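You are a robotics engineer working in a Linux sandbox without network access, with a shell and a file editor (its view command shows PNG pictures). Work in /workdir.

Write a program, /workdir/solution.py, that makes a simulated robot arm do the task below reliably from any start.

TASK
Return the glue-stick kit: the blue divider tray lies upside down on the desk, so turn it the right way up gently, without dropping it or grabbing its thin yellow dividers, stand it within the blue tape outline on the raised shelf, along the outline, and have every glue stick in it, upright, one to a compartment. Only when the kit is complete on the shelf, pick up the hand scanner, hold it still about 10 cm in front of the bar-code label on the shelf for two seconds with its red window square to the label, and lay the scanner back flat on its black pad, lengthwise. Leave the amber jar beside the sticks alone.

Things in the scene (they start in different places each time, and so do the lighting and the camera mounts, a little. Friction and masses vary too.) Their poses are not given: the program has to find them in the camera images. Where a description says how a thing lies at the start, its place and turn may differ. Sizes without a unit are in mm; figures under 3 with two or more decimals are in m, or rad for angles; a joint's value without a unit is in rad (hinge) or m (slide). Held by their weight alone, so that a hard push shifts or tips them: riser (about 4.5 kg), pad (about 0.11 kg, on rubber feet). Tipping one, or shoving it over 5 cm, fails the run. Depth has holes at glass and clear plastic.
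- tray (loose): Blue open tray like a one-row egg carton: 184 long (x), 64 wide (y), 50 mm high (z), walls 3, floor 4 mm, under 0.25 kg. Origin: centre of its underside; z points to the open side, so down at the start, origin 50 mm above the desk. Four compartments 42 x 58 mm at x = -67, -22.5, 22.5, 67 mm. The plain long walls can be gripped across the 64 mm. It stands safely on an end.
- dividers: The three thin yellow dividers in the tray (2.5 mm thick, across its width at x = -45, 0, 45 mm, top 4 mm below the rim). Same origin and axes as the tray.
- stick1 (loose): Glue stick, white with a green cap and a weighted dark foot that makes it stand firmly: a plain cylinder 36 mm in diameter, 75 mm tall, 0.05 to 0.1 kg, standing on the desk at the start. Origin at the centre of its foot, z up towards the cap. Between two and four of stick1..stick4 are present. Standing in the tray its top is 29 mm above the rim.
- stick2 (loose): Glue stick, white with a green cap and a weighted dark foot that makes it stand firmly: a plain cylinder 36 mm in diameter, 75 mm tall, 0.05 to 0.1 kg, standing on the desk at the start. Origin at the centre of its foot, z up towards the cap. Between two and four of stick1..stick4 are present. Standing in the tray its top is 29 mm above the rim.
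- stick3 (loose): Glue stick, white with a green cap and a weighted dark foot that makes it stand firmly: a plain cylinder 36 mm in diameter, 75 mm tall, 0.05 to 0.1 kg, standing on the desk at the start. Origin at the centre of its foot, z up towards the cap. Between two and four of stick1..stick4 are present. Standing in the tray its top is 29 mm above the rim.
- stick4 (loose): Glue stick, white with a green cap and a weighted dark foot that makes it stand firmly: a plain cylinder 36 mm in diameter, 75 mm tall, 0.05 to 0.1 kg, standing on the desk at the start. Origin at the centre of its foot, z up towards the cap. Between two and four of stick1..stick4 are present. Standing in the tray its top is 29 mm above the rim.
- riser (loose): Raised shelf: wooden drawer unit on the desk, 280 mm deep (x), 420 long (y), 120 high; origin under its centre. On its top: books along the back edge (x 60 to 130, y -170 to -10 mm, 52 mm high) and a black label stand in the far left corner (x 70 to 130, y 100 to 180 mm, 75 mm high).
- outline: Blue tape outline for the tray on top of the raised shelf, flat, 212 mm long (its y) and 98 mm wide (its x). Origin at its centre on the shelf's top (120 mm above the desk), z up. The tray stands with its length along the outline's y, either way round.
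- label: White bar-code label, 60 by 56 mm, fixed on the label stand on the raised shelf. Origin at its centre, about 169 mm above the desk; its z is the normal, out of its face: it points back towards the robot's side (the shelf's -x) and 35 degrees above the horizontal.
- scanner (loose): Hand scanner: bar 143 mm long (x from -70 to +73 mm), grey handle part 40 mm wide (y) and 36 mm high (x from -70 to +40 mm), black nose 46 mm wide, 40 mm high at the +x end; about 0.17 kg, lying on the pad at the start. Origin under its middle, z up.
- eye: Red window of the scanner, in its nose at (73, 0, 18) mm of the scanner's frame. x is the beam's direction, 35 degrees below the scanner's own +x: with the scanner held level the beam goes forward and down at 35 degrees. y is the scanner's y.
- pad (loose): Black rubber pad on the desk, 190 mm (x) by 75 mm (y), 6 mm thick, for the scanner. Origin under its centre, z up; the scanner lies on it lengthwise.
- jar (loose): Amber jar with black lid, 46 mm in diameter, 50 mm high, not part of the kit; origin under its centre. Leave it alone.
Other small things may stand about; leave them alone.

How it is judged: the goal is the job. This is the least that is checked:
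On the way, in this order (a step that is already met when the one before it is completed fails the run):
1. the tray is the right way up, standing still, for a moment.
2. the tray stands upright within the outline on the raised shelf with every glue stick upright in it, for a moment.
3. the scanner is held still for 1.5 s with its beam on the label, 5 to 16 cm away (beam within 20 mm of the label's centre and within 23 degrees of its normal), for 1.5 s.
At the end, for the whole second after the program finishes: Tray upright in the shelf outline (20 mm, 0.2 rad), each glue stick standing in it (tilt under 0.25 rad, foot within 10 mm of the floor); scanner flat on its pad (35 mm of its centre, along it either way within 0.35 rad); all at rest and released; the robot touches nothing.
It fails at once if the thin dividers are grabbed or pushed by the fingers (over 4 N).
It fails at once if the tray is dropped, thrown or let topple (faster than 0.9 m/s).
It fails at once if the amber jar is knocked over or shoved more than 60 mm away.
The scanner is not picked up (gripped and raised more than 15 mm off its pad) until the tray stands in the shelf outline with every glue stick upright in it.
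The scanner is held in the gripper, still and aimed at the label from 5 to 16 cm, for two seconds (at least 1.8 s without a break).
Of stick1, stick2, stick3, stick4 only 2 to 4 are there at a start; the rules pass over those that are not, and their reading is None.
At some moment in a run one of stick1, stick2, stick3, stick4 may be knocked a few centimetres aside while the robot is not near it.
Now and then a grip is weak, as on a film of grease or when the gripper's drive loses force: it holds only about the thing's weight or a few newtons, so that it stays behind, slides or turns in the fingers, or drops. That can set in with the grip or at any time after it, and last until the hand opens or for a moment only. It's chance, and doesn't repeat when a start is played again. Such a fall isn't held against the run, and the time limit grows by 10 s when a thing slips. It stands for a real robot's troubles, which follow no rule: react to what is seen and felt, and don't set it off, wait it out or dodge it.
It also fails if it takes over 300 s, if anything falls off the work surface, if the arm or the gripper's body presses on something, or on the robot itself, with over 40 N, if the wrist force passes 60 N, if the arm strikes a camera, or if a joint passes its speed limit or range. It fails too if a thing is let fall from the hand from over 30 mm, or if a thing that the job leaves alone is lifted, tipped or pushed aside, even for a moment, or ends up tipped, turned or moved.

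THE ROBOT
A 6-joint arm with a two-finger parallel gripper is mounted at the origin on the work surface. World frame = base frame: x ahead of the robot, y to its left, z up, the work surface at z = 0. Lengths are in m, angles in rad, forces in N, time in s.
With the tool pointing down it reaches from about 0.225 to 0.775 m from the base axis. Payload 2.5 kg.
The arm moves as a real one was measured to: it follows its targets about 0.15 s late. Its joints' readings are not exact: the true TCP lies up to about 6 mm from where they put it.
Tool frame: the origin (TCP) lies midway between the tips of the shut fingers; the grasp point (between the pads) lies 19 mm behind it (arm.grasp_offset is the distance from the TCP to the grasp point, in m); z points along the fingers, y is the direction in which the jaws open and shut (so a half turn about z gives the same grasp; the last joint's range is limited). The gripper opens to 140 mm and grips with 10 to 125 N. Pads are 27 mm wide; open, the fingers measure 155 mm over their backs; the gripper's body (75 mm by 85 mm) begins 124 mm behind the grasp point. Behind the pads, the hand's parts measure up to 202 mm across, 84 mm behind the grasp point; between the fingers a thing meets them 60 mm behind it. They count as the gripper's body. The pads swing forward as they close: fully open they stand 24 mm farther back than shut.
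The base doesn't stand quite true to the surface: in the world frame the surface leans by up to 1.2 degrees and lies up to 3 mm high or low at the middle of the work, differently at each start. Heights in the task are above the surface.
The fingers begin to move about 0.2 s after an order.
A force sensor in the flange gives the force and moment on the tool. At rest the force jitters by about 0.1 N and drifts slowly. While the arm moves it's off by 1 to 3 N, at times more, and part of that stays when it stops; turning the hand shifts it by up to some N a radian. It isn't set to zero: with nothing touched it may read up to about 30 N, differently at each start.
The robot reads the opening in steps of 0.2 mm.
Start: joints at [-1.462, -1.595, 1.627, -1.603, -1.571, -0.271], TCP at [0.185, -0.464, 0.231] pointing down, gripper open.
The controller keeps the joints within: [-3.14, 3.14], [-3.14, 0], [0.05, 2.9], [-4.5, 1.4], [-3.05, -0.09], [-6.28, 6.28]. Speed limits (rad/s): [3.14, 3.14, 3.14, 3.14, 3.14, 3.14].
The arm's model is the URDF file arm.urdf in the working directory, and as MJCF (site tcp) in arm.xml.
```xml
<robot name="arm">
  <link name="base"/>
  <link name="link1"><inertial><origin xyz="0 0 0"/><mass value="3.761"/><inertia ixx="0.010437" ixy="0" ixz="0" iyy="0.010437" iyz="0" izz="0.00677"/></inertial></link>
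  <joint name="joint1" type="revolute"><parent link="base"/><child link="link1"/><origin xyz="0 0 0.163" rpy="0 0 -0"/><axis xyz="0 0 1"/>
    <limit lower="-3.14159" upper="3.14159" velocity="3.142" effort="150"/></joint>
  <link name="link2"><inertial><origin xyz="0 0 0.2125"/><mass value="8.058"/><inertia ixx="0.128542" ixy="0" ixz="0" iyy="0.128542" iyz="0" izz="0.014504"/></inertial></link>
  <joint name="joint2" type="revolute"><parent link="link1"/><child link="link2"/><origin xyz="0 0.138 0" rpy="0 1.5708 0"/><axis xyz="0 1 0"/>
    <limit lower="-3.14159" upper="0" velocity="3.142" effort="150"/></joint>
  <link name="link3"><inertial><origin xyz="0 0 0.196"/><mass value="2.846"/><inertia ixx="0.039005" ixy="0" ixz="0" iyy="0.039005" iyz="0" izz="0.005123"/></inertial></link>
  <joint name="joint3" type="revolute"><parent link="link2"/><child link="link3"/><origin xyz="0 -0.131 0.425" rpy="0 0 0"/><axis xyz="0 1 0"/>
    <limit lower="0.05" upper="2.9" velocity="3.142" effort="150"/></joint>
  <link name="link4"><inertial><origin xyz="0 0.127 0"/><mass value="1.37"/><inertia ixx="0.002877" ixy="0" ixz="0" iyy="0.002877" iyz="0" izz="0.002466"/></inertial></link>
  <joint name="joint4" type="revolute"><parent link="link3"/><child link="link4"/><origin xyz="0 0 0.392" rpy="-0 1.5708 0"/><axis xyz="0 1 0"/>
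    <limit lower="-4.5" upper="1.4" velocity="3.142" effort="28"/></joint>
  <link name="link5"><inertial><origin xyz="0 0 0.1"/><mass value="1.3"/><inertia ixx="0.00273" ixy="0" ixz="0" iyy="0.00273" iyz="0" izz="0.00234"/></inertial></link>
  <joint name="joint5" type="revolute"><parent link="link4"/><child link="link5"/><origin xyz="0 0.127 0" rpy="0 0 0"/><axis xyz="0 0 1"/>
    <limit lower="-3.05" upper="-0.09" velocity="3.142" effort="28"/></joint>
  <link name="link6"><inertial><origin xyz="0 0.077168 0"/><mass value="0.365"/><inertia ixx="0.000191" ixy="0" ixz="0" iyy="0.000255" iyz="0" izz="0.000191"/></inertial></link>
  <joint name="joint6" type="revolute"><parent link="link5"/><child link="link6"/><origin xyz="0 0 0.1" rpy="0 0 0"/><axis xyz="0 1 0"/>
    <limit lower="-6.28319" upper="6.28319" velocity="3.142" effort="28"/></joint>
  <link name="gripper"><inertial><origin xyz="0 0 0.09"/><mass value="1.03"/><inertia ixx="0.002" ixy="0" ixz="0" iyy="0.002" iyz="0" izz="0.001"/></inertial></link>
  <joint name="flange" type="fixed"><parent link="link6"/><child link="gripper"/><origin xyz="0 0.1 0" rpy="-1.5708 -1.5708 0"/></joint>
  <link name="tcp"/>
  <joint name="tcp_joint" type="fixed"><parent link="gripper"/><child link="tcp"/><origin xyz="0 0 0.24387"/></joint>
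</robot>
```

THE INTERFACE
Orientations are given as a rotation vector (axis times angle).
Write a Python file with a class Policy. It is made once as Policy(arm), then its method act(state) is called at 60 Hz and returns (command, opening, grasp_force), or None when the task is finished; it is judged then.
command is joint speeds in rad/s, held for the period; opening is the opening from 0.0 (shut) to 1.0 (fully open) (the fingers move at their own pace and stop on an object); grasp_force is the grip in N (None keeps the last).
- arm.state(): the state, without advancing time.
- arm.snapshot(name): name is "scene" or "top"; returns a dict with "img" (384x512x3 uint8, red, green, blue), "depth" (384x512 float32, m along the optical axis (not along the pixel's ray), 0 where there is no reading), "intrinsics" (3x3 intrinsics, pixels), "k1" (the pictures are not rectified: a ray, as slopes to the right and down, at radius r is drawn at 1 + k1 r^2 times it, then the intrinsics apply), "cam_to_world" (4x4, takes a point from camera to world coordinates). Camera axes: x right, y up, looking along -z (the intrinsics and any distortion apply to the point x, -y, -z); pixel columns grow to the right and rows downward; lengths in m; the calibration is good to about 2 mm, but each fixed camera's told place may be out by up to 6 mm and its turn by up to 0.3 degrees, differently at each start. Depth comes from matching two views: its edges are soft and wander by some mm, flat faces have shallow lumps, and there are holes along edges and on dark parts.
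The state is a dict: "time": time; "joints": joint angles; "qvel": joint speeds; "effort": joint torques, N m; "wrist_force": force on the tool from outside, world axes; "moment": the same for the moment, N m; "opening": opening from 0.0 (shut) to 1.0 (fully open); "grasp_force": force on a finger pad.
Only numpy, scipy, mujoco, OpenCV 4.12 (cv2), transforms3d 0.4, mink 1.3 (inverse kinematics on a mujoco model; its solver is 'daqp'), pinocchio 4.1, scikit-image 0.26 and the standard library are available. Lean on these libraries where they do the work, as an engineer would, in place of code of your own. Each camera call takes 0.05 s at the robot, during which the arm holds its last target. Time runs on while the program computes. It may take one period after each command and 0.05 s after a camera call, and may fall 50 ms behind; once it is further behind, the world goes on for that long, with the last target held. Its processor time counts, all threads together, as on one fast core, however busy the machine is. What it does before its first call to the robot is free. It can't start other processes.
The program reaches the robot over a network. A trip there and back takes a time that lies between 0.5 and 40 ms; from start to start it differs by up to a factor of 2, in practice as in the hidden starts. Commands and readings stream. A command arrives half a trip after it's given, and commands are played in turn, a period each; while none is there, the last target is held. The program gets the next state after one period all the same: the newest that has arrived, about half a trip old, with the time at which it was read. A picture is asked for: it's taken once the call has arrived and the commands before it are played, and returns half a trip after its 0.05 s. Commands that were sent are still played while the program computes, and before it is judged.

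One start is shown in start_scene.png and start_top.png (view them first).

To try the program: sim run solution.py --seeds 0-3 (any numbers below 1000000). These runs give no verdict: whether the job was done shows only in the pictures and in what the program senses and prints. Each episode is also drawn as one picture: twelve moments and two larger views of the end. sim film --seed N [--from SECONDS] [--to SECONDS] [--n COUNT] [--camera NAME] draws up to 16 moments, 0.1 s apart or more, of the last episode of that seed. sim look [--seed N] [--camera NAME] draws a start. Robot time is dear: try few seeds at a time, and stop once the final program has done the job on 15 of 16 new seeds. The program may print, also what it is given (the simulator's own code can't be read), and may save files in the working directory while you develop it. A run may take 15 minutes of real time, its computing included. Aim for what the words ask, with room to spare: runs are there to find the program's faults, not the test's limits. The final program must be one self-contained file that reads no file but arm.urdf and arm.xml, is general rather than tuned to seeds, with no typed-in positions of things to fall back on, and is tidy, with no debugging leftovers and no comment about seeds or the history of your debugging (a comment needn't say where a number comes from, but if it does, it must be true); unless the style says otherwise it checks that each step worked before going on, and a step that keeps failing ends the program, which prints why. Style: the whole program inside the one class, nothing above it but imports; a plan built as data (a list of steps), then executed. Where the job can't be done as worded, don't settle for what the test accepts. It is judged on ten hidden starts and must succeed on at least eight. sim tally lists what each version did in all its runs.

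View /workdir/start_scene.png

View /workdir/start_top.png

```bash
cd /workdir; ls -la; cat arm.xml; sim --help; nproc; free -g
```

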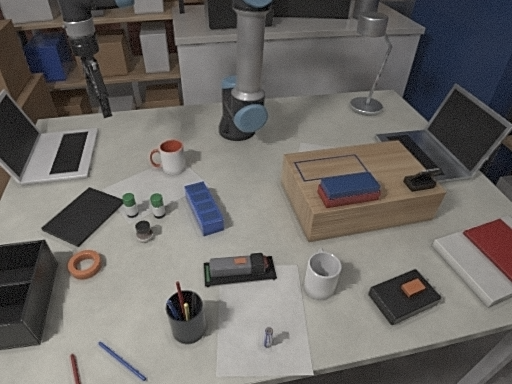

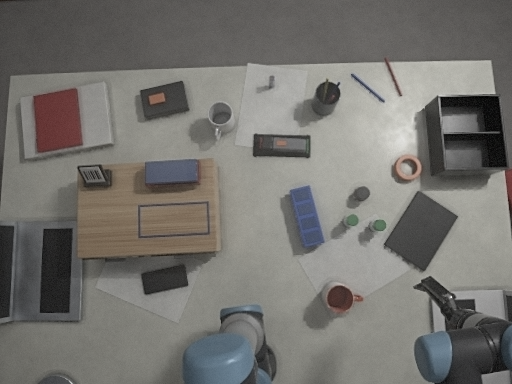

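```text
total 584
drwxr-xr-x  3 agent agent   4096 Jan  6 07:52 .
drwxr-xr-x 23 root  root    4096 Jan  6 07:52 ..
-rw-r--r--  1 agent agent   2854 Jan  1  1970 arm.urdf
-rw-r--r--  1 agent agent   1910 Jan  1  1970 arm.xml
drwxr-xr-x  2 agent agent   4096 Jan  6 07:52 pics
-rw-r--r--  1 agent agent 313249 Jan  1  1970 start_scene.png
-rw-r--r--  1 agent agent 258712 Jan  1  1970 start_top.png
<mujoco model="arm">
  <compiler angle="radian" eulerseq="XYZ"/>
  <worldbody>
    <body name="link1" pos="0 0 0.163" euler="0 0 -0">
      <joint name="joint1" axis="0 0 1" range="-3.14159 3.14159" armature="2.92"/>
      <inertial pos="0 0 0" mass="3.761" fullinertia="0.010437 0.010437 0.00677 0 0 0"/>
      <body name="link2" pos="0 0.138 0" euler="0 1.5708 0">
        <joint name="joint2" axis="0 1 0" range="-3.14159 0" armature="2.93"/>
        <inertial pos="0 0 0.2125" mass="8.058" fullinertia="0.128542 0.128542 0.014504 0 0 0"/>
        <body name="link3" pos="0 -0.131 0.425" euler="0 0 0">
          <joint name="joint3" axis="0 1 0" range="0.05 2.9" armature="2.59"/>
          <inertial pos="0 0 0.196" mass="2.846" fullinertia="0.039005 0.039005 0.005123 0 0 0"/>
          <body name="link4" pos="0 0 0.392" euler="-0 1.5708 0">
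            <joint name="joint4" axis="0 1 0" range="-4.5 1.4" armature="0.304"/>
            <inertial pos="0 0.127 0" mass="1.37" fullinertia="0.002877 0.002877 0.002466 0 0 0"/>
            <body name="link5" pos="0 0.127 0" euler="0 0 0">
              <joint name="joint5" axis="0 0 1" range="-3.05 -0.09" armature="0.299"/>
              <inertial pos="0 0 0.1" mass="1.3" fullinertia="0.00273 0.00273 0.00234 0 0 0"/>
              <body name="link6" pos="0 0 0.1" euler="0 0 0">
                <joint name="joint6" axis="0 1 0" range="-6.28319 6.28319" armature="0.292"/>
                <inertial pos="0 0.077168 0" mass="0.365" fullinertia="0.000191 0.000255 0.000191 0 0 0"/>
                <body name="gripper" pos="0 0.1 0" euler="-1.5708 -1.5708 0">
                  <inertial pos="0 0 0.090" mass="1.03" diaginertia="0.002 0.002 0.001"/>
                  <site name="tcp" pos="0 0 0.24387"/>
                </body>
              </body>
            </body>
          </body>
        </body>
      </body>
    </body>
  </worldbody>
</mujoco>usage: sim [-h] {run,look,film,tally} ...

positional arguments:
  {run,look,film,tally}

options:
  -h, --help            show this help message and exit
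4
               total        used        free      shared  buff/cache   available
Mem:               7           0           6           0           0           7
Swap:              0           0           0
```

```bash
cd /workdir; for c in run look film tally; do sim $c --help; done; ls pics; python3 -c "import matplotlib; print(matplotlib.__version__)"; python3 --version; pip list 2>/dev/null
```

```text
usage: sim run [-h] [--seeds SEEDS] [--film] program

positional arguments:
  program

options:
  -h, --help     show this help message and exit
  --seeds SEEDS
  --film
usage: sim look [-h] [--seed SEED] [--camera CAMERA]

options:
  -h, --help       show this help message and exit
  --seed SEED
  --camera CAMERA
usage: sim film [-h] [--seed SEED] [--from START] [--to STOP] [--n N]
                [--camera CAMERA]

options:
  -h, --help       show this help message and exit
  --seed SEED
  --from START
  --to STOP
  --n N
  --camera CAMERA
usage: sim tally [-h] [program]

positional arguments:
  program

options:
  -h, --help  show this help message and exit
Python 3.13.15
Traceback (most recent call last):
  File "<string>", line 1, in <module>
    import matplotlib; print(matplotlib.__version__)
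    ^^^^^^^^^^^^^^^^^
ModuleNotFoundError: No module named 'matplotlib'
```

```bash
cd /workdir; mkdir -p dev data; cat > dev/grab.py <<'E'
import numpy as np, pickle, os, time
class Policy:
    def __init__(s, arm):
        s.arm=arm
        print([a for a in dir(arm) if not a.startswith('_')], arm.grasp_offset)
        st=arm.state(); print(st)
        d={n:[arm.snapshot(n) for _ in range(3)] for n in ('scene','top')}
        d['st']=st
        print(arm.state()['time'], os.getcwd(), os.environ.get('SEED'))
        pickle.dump(d,open('data/s_%d.pkl'%time.time_ns(),'wb'))
    def act(s,state): return None
E
time sim run dev/grab.py --seeds 0-11; ls data pics
```

```text
seed 0: ran (1.61 s)
  peaks (forces smoothed over 0.04 s; joint_speed as a share of its limit): {'wrist_N': 0.02, 'joint_speed': 0.0}
  printed:
    ['Unreachable', 'grasp_offset', 'snapshot', 'state'] 0.0188
    {'time': 0.0, 'joints': array([-1.462296, -1.5945  ,  1.6272  , -1.6035  , -1.5708  , -0.271308]), 'qvel': array([ 0.00156795, -0.00104066, -0.00302165, -0.00228917, -0.00288466,
           -0.00010327]), 'effort': array([-1.89747165e-01, -2.22710331e+01, -2.37162040e+01, -2.64296942e+00,
            5.47943742e-03,  1.69501173e-03]), 'wrist_force': array([  4.07319885,   7.17356022, -11.97392185]), 'moment': array([ 0.22847387, -0.02319304,  0.06435173]), 'grasp_force': 0.0, 'opening': 0.9994642857142856}
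    0.3083 /workdir None
seed 1: ran (1.61 s)
  peaks (forces smoothed over 0.04 s; joint_speed as a share of its limit): {'wrist_N': 0.03, 'joint_speed': 0.0}
  printed:
    ['Unreachable', 'grasp_offset', 'snapshot', 'state'] 0.0188
    {'time': 0.0, 'joints': array([-1.462296, -1.5945  ,  1.6272  , -1.6035  , -1.5708  , -0.271296]), 'qvel': array([-0.00058146,  0.00072711, -0.002746  , -0.00048959,  0.00398345,
            0.00282952]), 'effort': array([ 3.79901879e-01, -2.27190325e+01, -2.36850218e+01, -2.62222985e+00,
            4.38748193e-02,  4.18580570e-03]), 'wrist_force': array([ 0.88726644, -7.30586157, -3.10024043]), 'moment': array([0.01750505, 0.00311382, 0.00592176]), 'grasp_force': 0.0, 'opening': 0.9994642857142856}
    0.3083 /workdir None
seed 2: ran (1.61 s)
  peaks (forces smoothed over 0.04 s; joint_speed as a share of its limit): {'wrist_N': 0.04, 'joint_speed': 0.0}
  printed:
    ['Unreachable', 'grasp_offset', 'snapshot', 'state'] 0.0188
    {'time': 0.0, 'joints': array([-1.462296, -1.5945  ,  1.6272  , -1.6035  , -1.5708  , -0.271296]), 'qvel': array([-0.0013227 , -0.00143456,  0.00178574,  0.00117213,  0.00134628,
           -0.00269633]), 'effort': array([-3.21443479e-01, -2.21811473e+01, -2.37216251e+01, -2.64755907e+00,
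           -2.18150719e-03, -3.14447442e-03]), 'wrist_force': array([ -0.31039963,  -2.39995097, -10.40000322]), 'moment': array([ 0.06379584, -0.15519683,  0.03461798]), 'grasp_force': 0.0, 'opening': 0.9994642857142856}
    0.3083 /workdir None
seed 3: ran (1.61 s)
  peaks (forces smoothed over 0.04 s; joint_speed as a share of its limit): {'wrist_N': 0.03, 'joint_speed': 0.0}
  printed:
    ['Unreachable', 'grasp_offset', 'snapshot', 'state'] 0.0188
    {'time': 0.0, 'joints': array([-1.462296, -1.5945  ,  1.6272  , -1.6035  , -1.5708  , -0.271296]), 'qvel': array([-0.0016303 ,  0.00177399,  0.0005462 ,  0.00198986, -0.00067865,
           -0.00175245]), 'effort': array([-5.12420114e-01, -2.26100550e+01, -2.36945621e+01, -2.62319993e+00,
           -2.93853840e-02, -6.74503785e-04]), 'wrist_force': array([3.52797149, 0.30155125, 0.94617205]), 'moment': array([-0.00759516, -0.04611848,  0.03161856]), 'grasp_force': 0.0, 'opening': 0.9994642857142856}
    0.3083 /workdir None
seed 4: ran (1.61 s)
  peaks (forces smoothed over 0.04 s; joint_speed as a share of its limit): {'wrist_N': 0.03, 'joint_speed': 0.0}
  printed:
    ['Unreachable', 'grasp_offset', 'snapshot', 'state'] 0.0188
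    {'time': 0.0, 'joints': array([-1.462296, -1.5945  ,  1.6272  , -1.6035  , -1.5708  , -0.271296]), 'qvel': array([-0.00026279,  0.00113436, -0.00133524, -0.00154648, -0.00181664,
            0.00040399]), 'effort': array([ 3.23077726e-01, -2.28550824e+01, -2.36815966e+01, -2.61539412e+00,
            2.65669388e-02, -2.43584473e-03]), 'wrist_force': array([-9.13839605, -1.05153763, -2.59913115]), 'moment': array([-0.04836278,  0.25125016,  0.07637365]), 'grasp_force': 0.0, 'opening': 0.9994642857142856}
    0.3083 /workdir None
seed 5: ran (1.61 s)
  peaks (forces smoothed over 0.04 s; joint_speed as a share of its limit): {'wrist_N': 0.03, 'joint_speed': 0.0}
  printed:
    ['Unreachable', 'grasp_offset', 'snapshot', 'state'] 0.0188
    {'time': 0.0, 'joints': array([-1.462296, -1.5945  ,  1.6272  , -1.6035  , -1.5708  , -0.271308]), 'qvel': array([ 7.87513068e-04,  3.33558695e-03, -1.95617017e-03, -3.46614125e-03,
            6.51899600e-04,  9.09003831e-05]), 'effort': array([-3.04158950e-01, -2.20318126e+01, -2.37364194e+01, -2.65070126e+00,
           -4.82364152e-04,  2.07129945e-03]), 'wrist_force': array([ 1.36901777, -8.33838218, -1.72894957]), 'moment': array([-0.5740491 , -0.04657291, -0.23571234]), 'grasp_force': 0.0, 'opening': 0.9994642857142856}
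    0.3083 /workdir None
seed 6: ran (1.6 s)
  peaks (forces smoothed over 0.04 s; joint_speed as a share of its limit): {'wrist_N': 0.03, 'joint_speed': 0.0}
  printed:
    ['Unreachable', 'grasp_offset', 'snapshot', 'state'] 0.0188
    {'time': 0.0, 'joints': array([-1.462308, -1.5945  ,  1.6272  , -1.6035  , -1.5708  , -0.271296]), 'qvel': array([-1.60044926e-03,  2.99462248e-03,  8.42036397e-05, -1.62995015e-03,
           -1.14639642e-03,  9.96380000e-04]), 'effort': array([ 2.41419185e-01, -2.25443500e+01, -2.36984105e+01, -2.62503749e+00,
            3.82039839e-02,  2.00822521e-03]), 'wrist_force': array([-3.47408329,  9.75413994,  1.03165031]), 'moment': array([ 0.29892586,  0.13363937, -0.29360429]), 'grasp_force': 0.0, 'opening': 0.9994642857142856}
    0.3 /workdir None
seed 7: ran (1.61 s)
  peaks (forces smoothed over 0.04 s; joint_speed as a share of its limit): {'wrist_N': 0.02, 'joint_speed': 0.0}
  printed:
    ['Unreachable', 'grasp_offset', 'snapshot', 'state'] 0.0188
    {'time': 0.0, 'joints': array([-1.462296, -1.5945  ,  1.6272  , -1.6035  , -1.5708  , -0.271308]), 'qvel': array([-0.00130778,  0.00021245, -0.00018754,  0.00073657,  0.00276503,
           -0.00227565]), 'effort': array([-4.88700146e-01, -2.21059487e+01, -2.37285288e+01, -2.64030054e+00,
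           -1.70587077e-02, -6.22576120e-03]), 'wrist_force': array([ 2.09097441, -6.81149677,  0.67632126]), 'moment': array([-0.15608204, -0.05771597, -0.07256719]), 'grasp_force': 0.0, 'opening': 0.9994642857142856}
    0.3083 /workdir None
seed 8: ran (1.61 s)
  peaks (forces smoothed over 0.04 s; joint_speed as a share of its limit): {'wrist_N': 0.02, 'joint_speed': 0.0}
  printed:
    ['Unreachable', 'grasp_offset', 'snapshot', 'state'] 0.0188
    {'time': 0.0, 'joints': array([-1.462296, -1.5945  ,  1.6272  , -1.6035  , -1.5708  , -0.271296]), 'qvel': array([-0.00101138,  0.00130687,  0.00073062, -0.00027727,  0.00098709,
            0.00053676]), 'effort': array([ 1.87857808e-01, -2.28038512e+01, -2.36931123e+01, -2.60977153e+00,
            1.65677962e-02, -1.49043801e-03]), 'wrist_force': array([-0.30434153, -0.0603624 ,  6.32258532]), 'moment': array([ 0.10290869, -0.02502927,  0.00584052]), 'grasp_force': 0.0, 'opening': 0.9994642857142856}
    0.3083 /workdir None
seed 9: ran (1.6 s)
  peaks (forces smoothed over 0.04 s; joint_speed as a share of its limit): {'wrist_N': 0.03, 'joint_speed': 0.0}
  printed:
    ['Unreachable', 'grasp_offset', 'snapshot', 'state'] 0.0188
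    {'time': 0.0, 'joints': array([-1.462296, -1.5945  ,  1.6272  , -1.6035  , -1.5708  , -0.271296]), 'qvel': array([-0.00240015, -0.00104762, -0.00106439,  0.00018599,  0.00066746,
           -0.00157946]), 'effort': array([ 4.23658621e-01, -2.29978267e+01, -2.36707095e+01, -2.61269315e+00,
            3.02577348e-02,  5.90128803e-03]), 'wrist_force': array([-3.68906291, -2.43442955, -4.92731023]), 'moment': array([-0.07030093,  0.00435157,  0.04781355]), 'grasp_force': 0.0, 'opening': 0.9994642857142856}
    0.3 /workdir None
seed 10: ran (1.61 s)
  peaks (forces smoothed over 0.04 s; joint_speed as a share of its limit): {'wrist_N': 0.03, 'joint_speed': 0.0}
  printed:
    ['Unreachable', 'grasp_offset', 'snapshot', 'state'] 0.0188
    {'time': 0.0, 'joints': array([-1.462296, -1.5945  ,  1.6272  , -1.6035  , -1.5708  , -0.271296]), 'qvel': array([ 0.00160424,  0.00127418,  0.00260206, -0.00175989,  0.00140191,
           -0.00012871]), 'effort': array([ 1.48996078e-01, -2.23729753e+01, -2.37139860e+01, -2.63317975e+00,
            3.74783289e-02,  2.12112955e-04]), 'wrist_force': array([ 2.7294652 , 12.70850616,  7.40465618]), 'moment': array([-0.17143667,  0.30835896, -0.46075157]), 'grasp_force': 0.0, 'opening': 0.9994642857142856}
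    0.3083 /workdir None
seed 11: ran (1.61 s)
  peaks (forces smoothed over 0.04 s; joint_speed as a share of its limit): {'wrist_N': 0.03, 'joint_speed': 0.0}
  printed:
    ['Unreachable', 'grasp_offset', 'snapshot', 'state'] 0.0188
    {'time': 0.0, 'joints': array([-1.462296, -1.5945  ,  1.6272  , -1.6035  , -1.5708  , -0.271296]), 'qvel': array([ 0.001571  , -0.00076829, -0.00253051, -0.00341775, -0.00024071,
           -0.00086499]), 'effort': array([-2.79304217e-02, -2.30812658e+01, -2.36743630e+01, -2.59750173e+00,
           -4.11300712e-03, -9.48593860e-03]), 'wrist_force': array([-5.74791748,  3.84229624, -4.62319655]), 'moment': array([ 0.02778074,  0.00484271, -0.02747779]), 'grasp_force': 0.0, 'opening': 0.9994642857142856}
    0.3083 /workdir None
12 run
data:
s_1799222005743428198.pkl
s_1799222005743504218.pkl
s_1799222005934839034.pkl
s_1799222006445677873.pkl
s_1799222013605968661.pkl
s_1799222014066870589.pkl
s_1799222014402549102.pkl
s_1799222014969796306.pkl
s_1799222021591638538.pkl
s_1799222022712663783.pkl
s_1799222023214645609.pkl
s_1799222023232767277.pkl

pics:

real	0m25.971s
user	0m0.054s
sys	0m0.000s
```

```bash
cd /workdir; cat > dev/v.py <<'E'
import pickle,glob,numpy as np,cv2
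np.set_printoptions(precision=4,suppress=True)
fs=sorted(glob.glob('data/s_*.pkl'))
D=[pickle.load(open(f,'rb')) for f in fs]
for n in('top','scene'):
    s=D[0][n][0]; print(s['intrinsics'],s['k1'],s['cam_to_world'],s.keys())
    print(D[1][n][0]['intrinsics'],D[1][n][0]['k1'],D[1][n][0]['cam_to_world'])
    im=[d[n][0]['img'][...,::-1] for d in D]
    cv2.imwrite(f'dev/{n}.png',np.vstack([np.hstack(im[i:i+3]) for i in range(0,12,3)]))
E
python3 dev/v.py
```

View /workdir/dev/top.png

View /workdir/dev/scene.png

```text
[[383.9271   0.     256.2059]
 [  0.     383.9271 190.6856]
 [  0.       0.       1.    ]] -0.043174195457737076 [[ 0.015   0.991  -0.1333  0.3658]
 [-0.9998  0.0135 -0.0118 -0.064 ]
 [-0.0099  0.1335  0.991   1.2724]
 [ 0.      0.      0.      1.    ]] dict_keys(['img', 'depth', 'intrinsics', 'k1', 'cam_to_world'])
[[383.9271   0.     256.2059]
 [  0.     383.9271 190.6856]
 [  0.       0.       1.    ]] -0.043174195457737076 [[ 0.011   0.988  -0.1538  0.3654]
 [-0.9999  0.0092 -0.0123 -0.0592]
 [-0.0108  0.1539  0.988   1.2647]
 [ 0.      0.      0.      1.    ]]
[[363.6244   0.     248.8133]
 [  0.     363.6244 193.5236]
 [  0.       0.       1.    ]] -0.07306475895679994 [[ 0.1939 -0.6568  0.7287  1.2733]
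 [ 0.981   0.1254 -0.148  -0.2007]
 [ 0.0059  0.7436  0.6686  0.8011]
 [ 0.      0.      0.      1.    ]] dict_keys(['img', 'depth', 'intrinsics', 'k1', 'cam_to_world'])
[[363.6244   0.     248.8133]
 [  0.     363.6244 193.5236]
 [  0.       0.       1.    ]] -0.07306475895679994 [[ 0.217  -0.6405  0.7366  1.2998]
 [ 0.976   0.129  -0.1754 -0.231 ]
 [ 0.0173  0.757   0.6532  0.7948]
 [ 0.      0.      0.      1.    ]]
```

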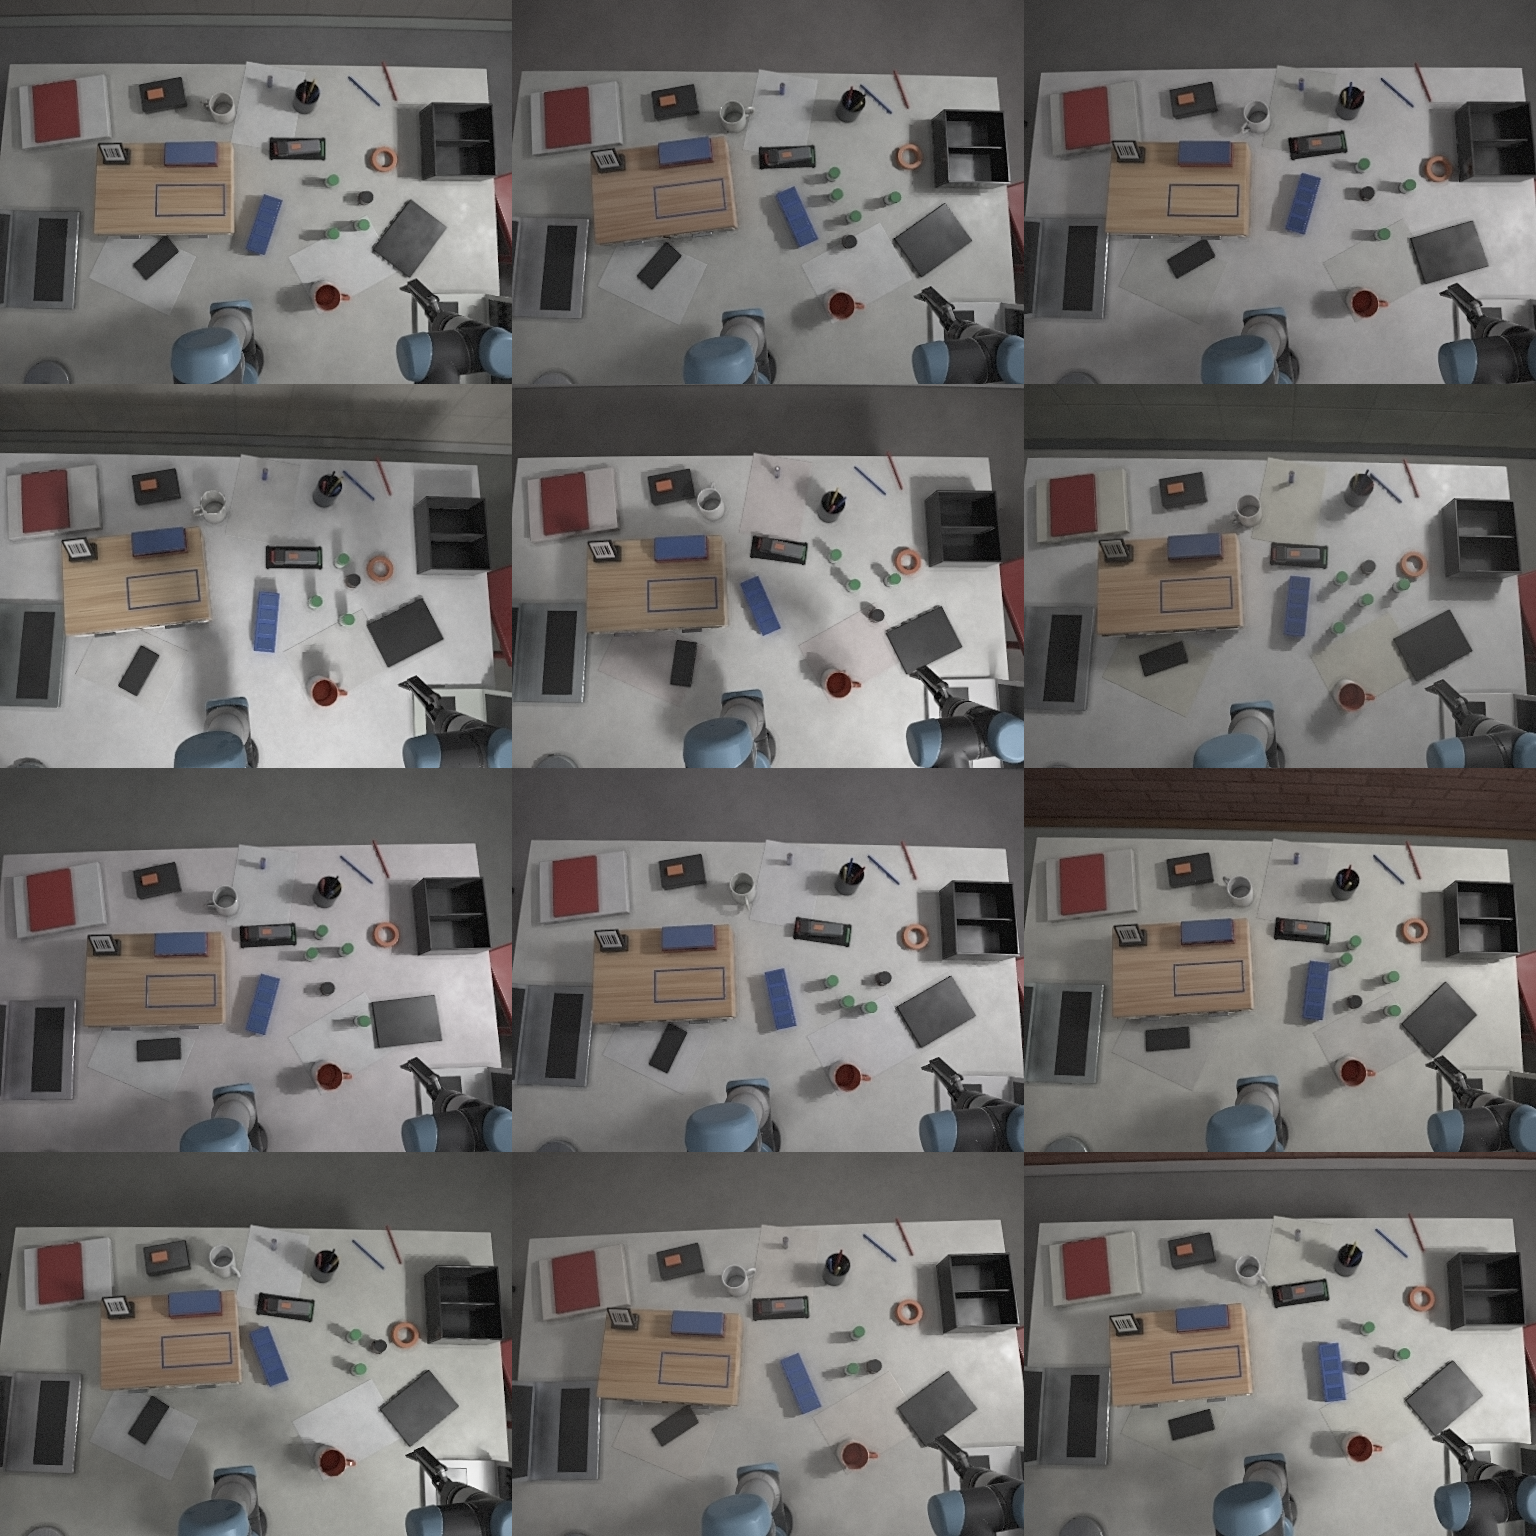

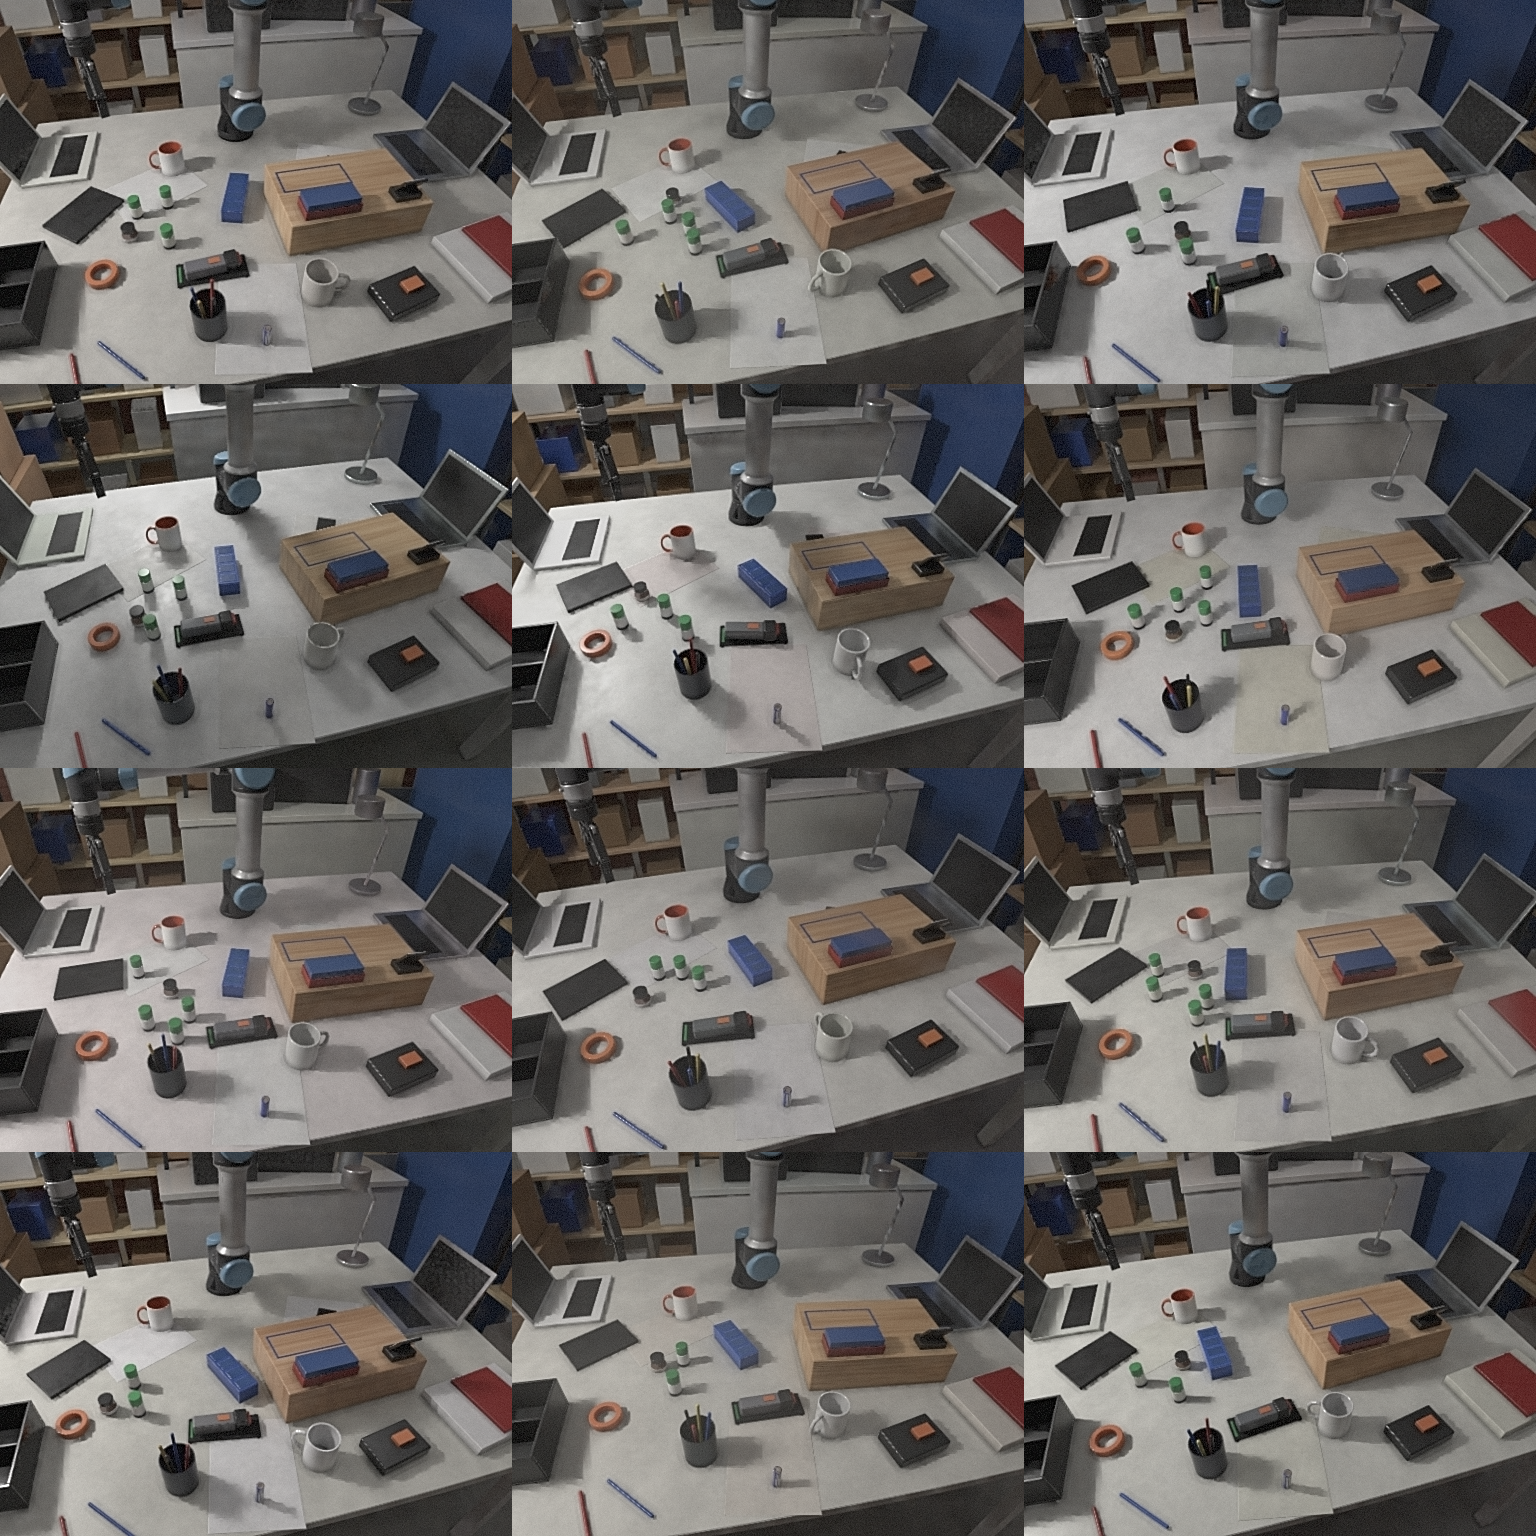

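```bash
cd /workdir; cat > dev/u.py <<'E'
import pickle,glob,numpy as np,cv2
np.set_printoptions(precision=4,suppress=True,linewidth=160)
fs=sorted(glob.glob('data/s_*.pkl'))
D=[pickle.load(open(f,'rb')) for f in fs]
def rays(s):
    K=s['intrinsics'];v,u=np.mgrid[:384,:512]
    xd=(u-K[0,2])/K[0,0];yd=(v-K[1,2])/K[1,1];x,y=xd,yd
    for _ in range(6):
        f=1+s['k1']*(x*x+y*y);x=xd/f;y=yd/f
    return np.stack([x,-y,-np.ones_like(x)],-1)@s['cam_to_world'][:3,:3].T
def cloud(s): return s['cam_to_world'][:3,3]+rays(s)*s['depth'][...,None]
def plane(s):
    P=cloud(s)[s['depth']>0]
    P=P[(P[:,0]>.15)&(P[:,0]<.85)&(abs(P[:,1])<.55)&(abs(P[:,2])<.025)]
    A=np.c_[P[:,:2],np.ones(len(P))];k=np.ones(len(P),bool)
    for t in(.01,.006,.004,.004,.004):
        c=np.linalg.lstsq(A[k],P[k,2],rcond=None)[0];r=P[:,2]-A@c;k=abs(r)<t
    return c,r[k].std()
E
cat > dev/v2.py <<'E'
exec(open('dev/u.py').read())
for d in D:
    print([ (plane(d[n][0])) for n in('top','scene')])
d=D[1];rows=[]
for n,(r0,r1,c0,c1) in(('top',(120,280,70,410)),('scene',(130,290,90,430))):
    s=d[n][0];P=cloud(s);c,_=plane(s);h=P[...,2]-P[...,0]*c[0]-P[...,1]*c[1]-c[2]
    im=cv2.applyColorMap(np.clip((h+.01)/.15*255,0,255).astype('u1'),cv2.COLORMAP_TURBO);im[s['depth']==0]=0
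    for x in(s['img'][...,::-1],im): rows.append(cv2.resize(x[r0:r1,c0:c1],None,fx=3,fy=3,interpolation=cv2.INTER_NEAREST))
    a,b=d[n][0]['depth'],d[n][1]['depth'];m=(a>0)&(b>0);m[:r0]=0;m[r1:]=0;print(np.median(abs(a-b)[m]),np.std(d[n][0]['img'].astype(float)-d[n][1]['img']))
cv2.imwrite('dev/a.png',np.hstack([np.vstack(rows[:2]),np.vstack(rows[2:])]))
E
python3 dev/v2.py
```

View /workdir/dev/a.png

```text
[(array([ 0.0174,  0.002 , -0.0128]), np.float64(0.0021229598379582932)), (array([ 0.02  ,  0.0047, -0.015 ]), np.float64(0.0019602451074185352))]
[(array([-0.0032,  0.0118,  0.0084]), np.float64(0.0021090382710559313)), (array([-0.0038,  0.0155,  0.0149]), np.float64(0.001964287811143719))]
[(array([0.0035, 0.0148, 0.006 ]), np.float64(0.0020904176529752583)), (array([0.0007, 0.0174, 0.0014]), np.float64(0.0019664947999219794))]
[(array([-0.016 ,  0.0042,  0.0089]), np.float64(0.0021139131162297223)), (array([-0.0175,  0.0013,  0.0071]), np.float64(0.002004258571223512))]
[(array([-0.0003,  0.0173, -0.0023]), np.float64(0.002111848069655802)), (array([-0.0046,  0.0141,  0.0046]), np.float64(0.0019866942834991866))]
[(array([-0.0114,  0.0006,  0.008 ]), np.float64(0.002091894746019233)), (array([-0.0133,  0.0043,  0.0117]), np.float64(0.0019730101845997134))]
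[(array([-0.0126, -0.0017,  0.0097]), np.float64(0.002131447595806913)), (array([-0.0171, -0.0042,  0.0147]), np.float64(0.001994838111382473))]
[(array([ 0.0119,  0.0153, -0.0041]), np.float64(0.00210715657642898)), (array([0.0056, 0.0166, 0.002 ]), np.float64(0.001951895952442992))]
[(array([-0.0077, -0.0024,  0.0082]), np.float64(0.0021202228759515424)), (array([-0.0041, -0.005 , -0.0029]), np.float64(0.0019965605938049914))]
[(array([-0.0136, -0.0079,  0.0035]), np.float64(0.0021179676722204964)), (array([-0.0139, -0.0026,  0.0093]), np.float64(0.002013633728920701))]
[(array([-0.0165,  0.0121,  0.0117]), np.float64(0.002105141233952957)), (array([-0.0133,  0.0113,  0.015 ]), np.float64(0.0019625863452872603))]
[(array([ 0.0056, -0.006 , -0.0053]), np.float64(0.002106227015264451)), (array([ 0.0053, -0.0072, -0.0048]), np.float64(0.0020021729178226902))]
0.0028680563 3.18648869945044
0.0028575659 4.986526556805211
```

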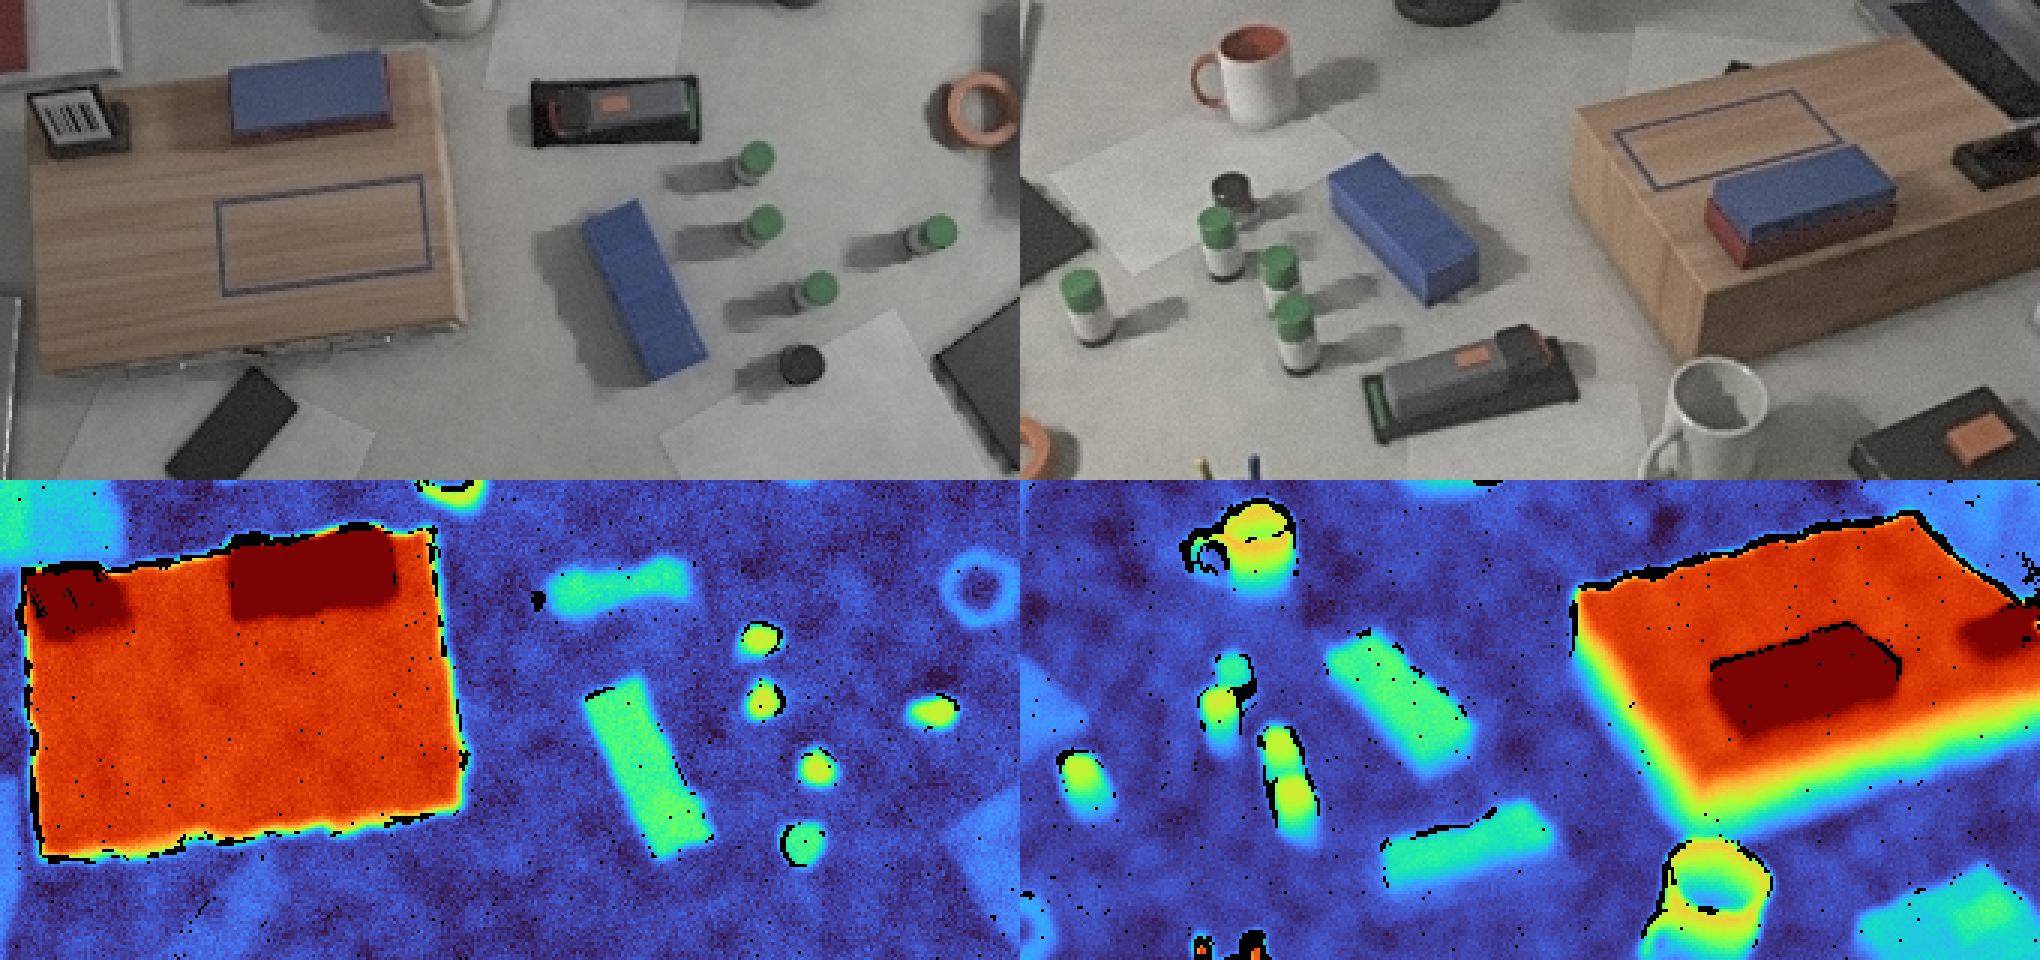

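```bash
cd /workdir; cat > dev/v3.py <<'E'
exec(open('dev/u.py').read())
from scipy.spatial.transform import Rotation as R
def proj(s,P):
    T=s['cam_to_world'];p=(P-T[:3,3])@T[:3,:3];x=p[...,0]/-p[...,2];y=p[...,1]/p[...,2];f=1+s['k1']*(x*x+y*y);K=s['intrinsics']
    return (K[0,0]*x*f+K[0,2]).astype('f4'),(K[1,1]*y*f+K[1,2]).astype('f4')
rows=[]
for i in(0,3,5,8):
    d=D[i];r=[]
    for n,(x0,x1,y0,y1,z) in(('top',(.8,.55,0,-.45,.04)),('scene',(.8,.55,0,-.45,.04)),('top',(.75,.5,.5,.25,.169))):
        s=d[n][0];c,_=plane(s);im=np.mean([k['img'] for k in d[n]],0)
        X,Y=np.meshgrid(np.linspace(x0,x1,350),np.linspace(y0,y1,int((y0-y1)*1400)),indexing='ij')
        u,v=proj(s,np.stack([X,Y,z+c[0]*X+c[1]*Y+c[2]],-1))
        r.append(cv2.remap((255*(im/255)**.7).astype('u1')[...,::-1],u,v,cv2.INTER_CUBIC))
    rows.append(np.hstack(r))
cv2.imwrite('dev/a.png',np.vstack(rows))
for d in D[:4]:
  for n in('top','scene'):
    s=d[n][0];c,_=plane(s);P=cloud(s);h=P[...,2]-P[...,0]*c[0]-P[...,1]*c[1]-c[2]
    m=(abs(h-.12)<.012)&(P[...,0]>.35)&(P[...,0]<.6)&(P[...,1]>.1)&(P[...,1]<.4);print(n,np.median(h[m]))
rows=[]
for n in('top','scene'):
  r=[]
  for d in D[:3]:
    s=dict(d[n][0]);s['depth']=np.median([k['depth'] for k in d[n]],0);c,_=plane(s);P=cloud(s);h=P[...,2]-P[...,0]*c[0]-P[...,1]*c[1]-c[2]
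    r.append(cv2.applyColorMap(np.clip((h+.01)/.02*255,0,255).astype('u1'),cv2.COLORMAP_TURBO))
  rows.append(np.hstack(r))
cv2.imwrite('dev/b.png',np.vstack(rows))
E
python3 dev/v3.py
```

View /workdir/dev/a.png

View /workdir/dev/b.png

```text
top 0.11926399398678608
scene 0.11973669214788606
top 0.11930650440431842
scene 0.11935570194755828
top 0.11931148935953878
scene 0.11951939730222516
top 0.1185359949657931
scene 0.11987462398485839
```

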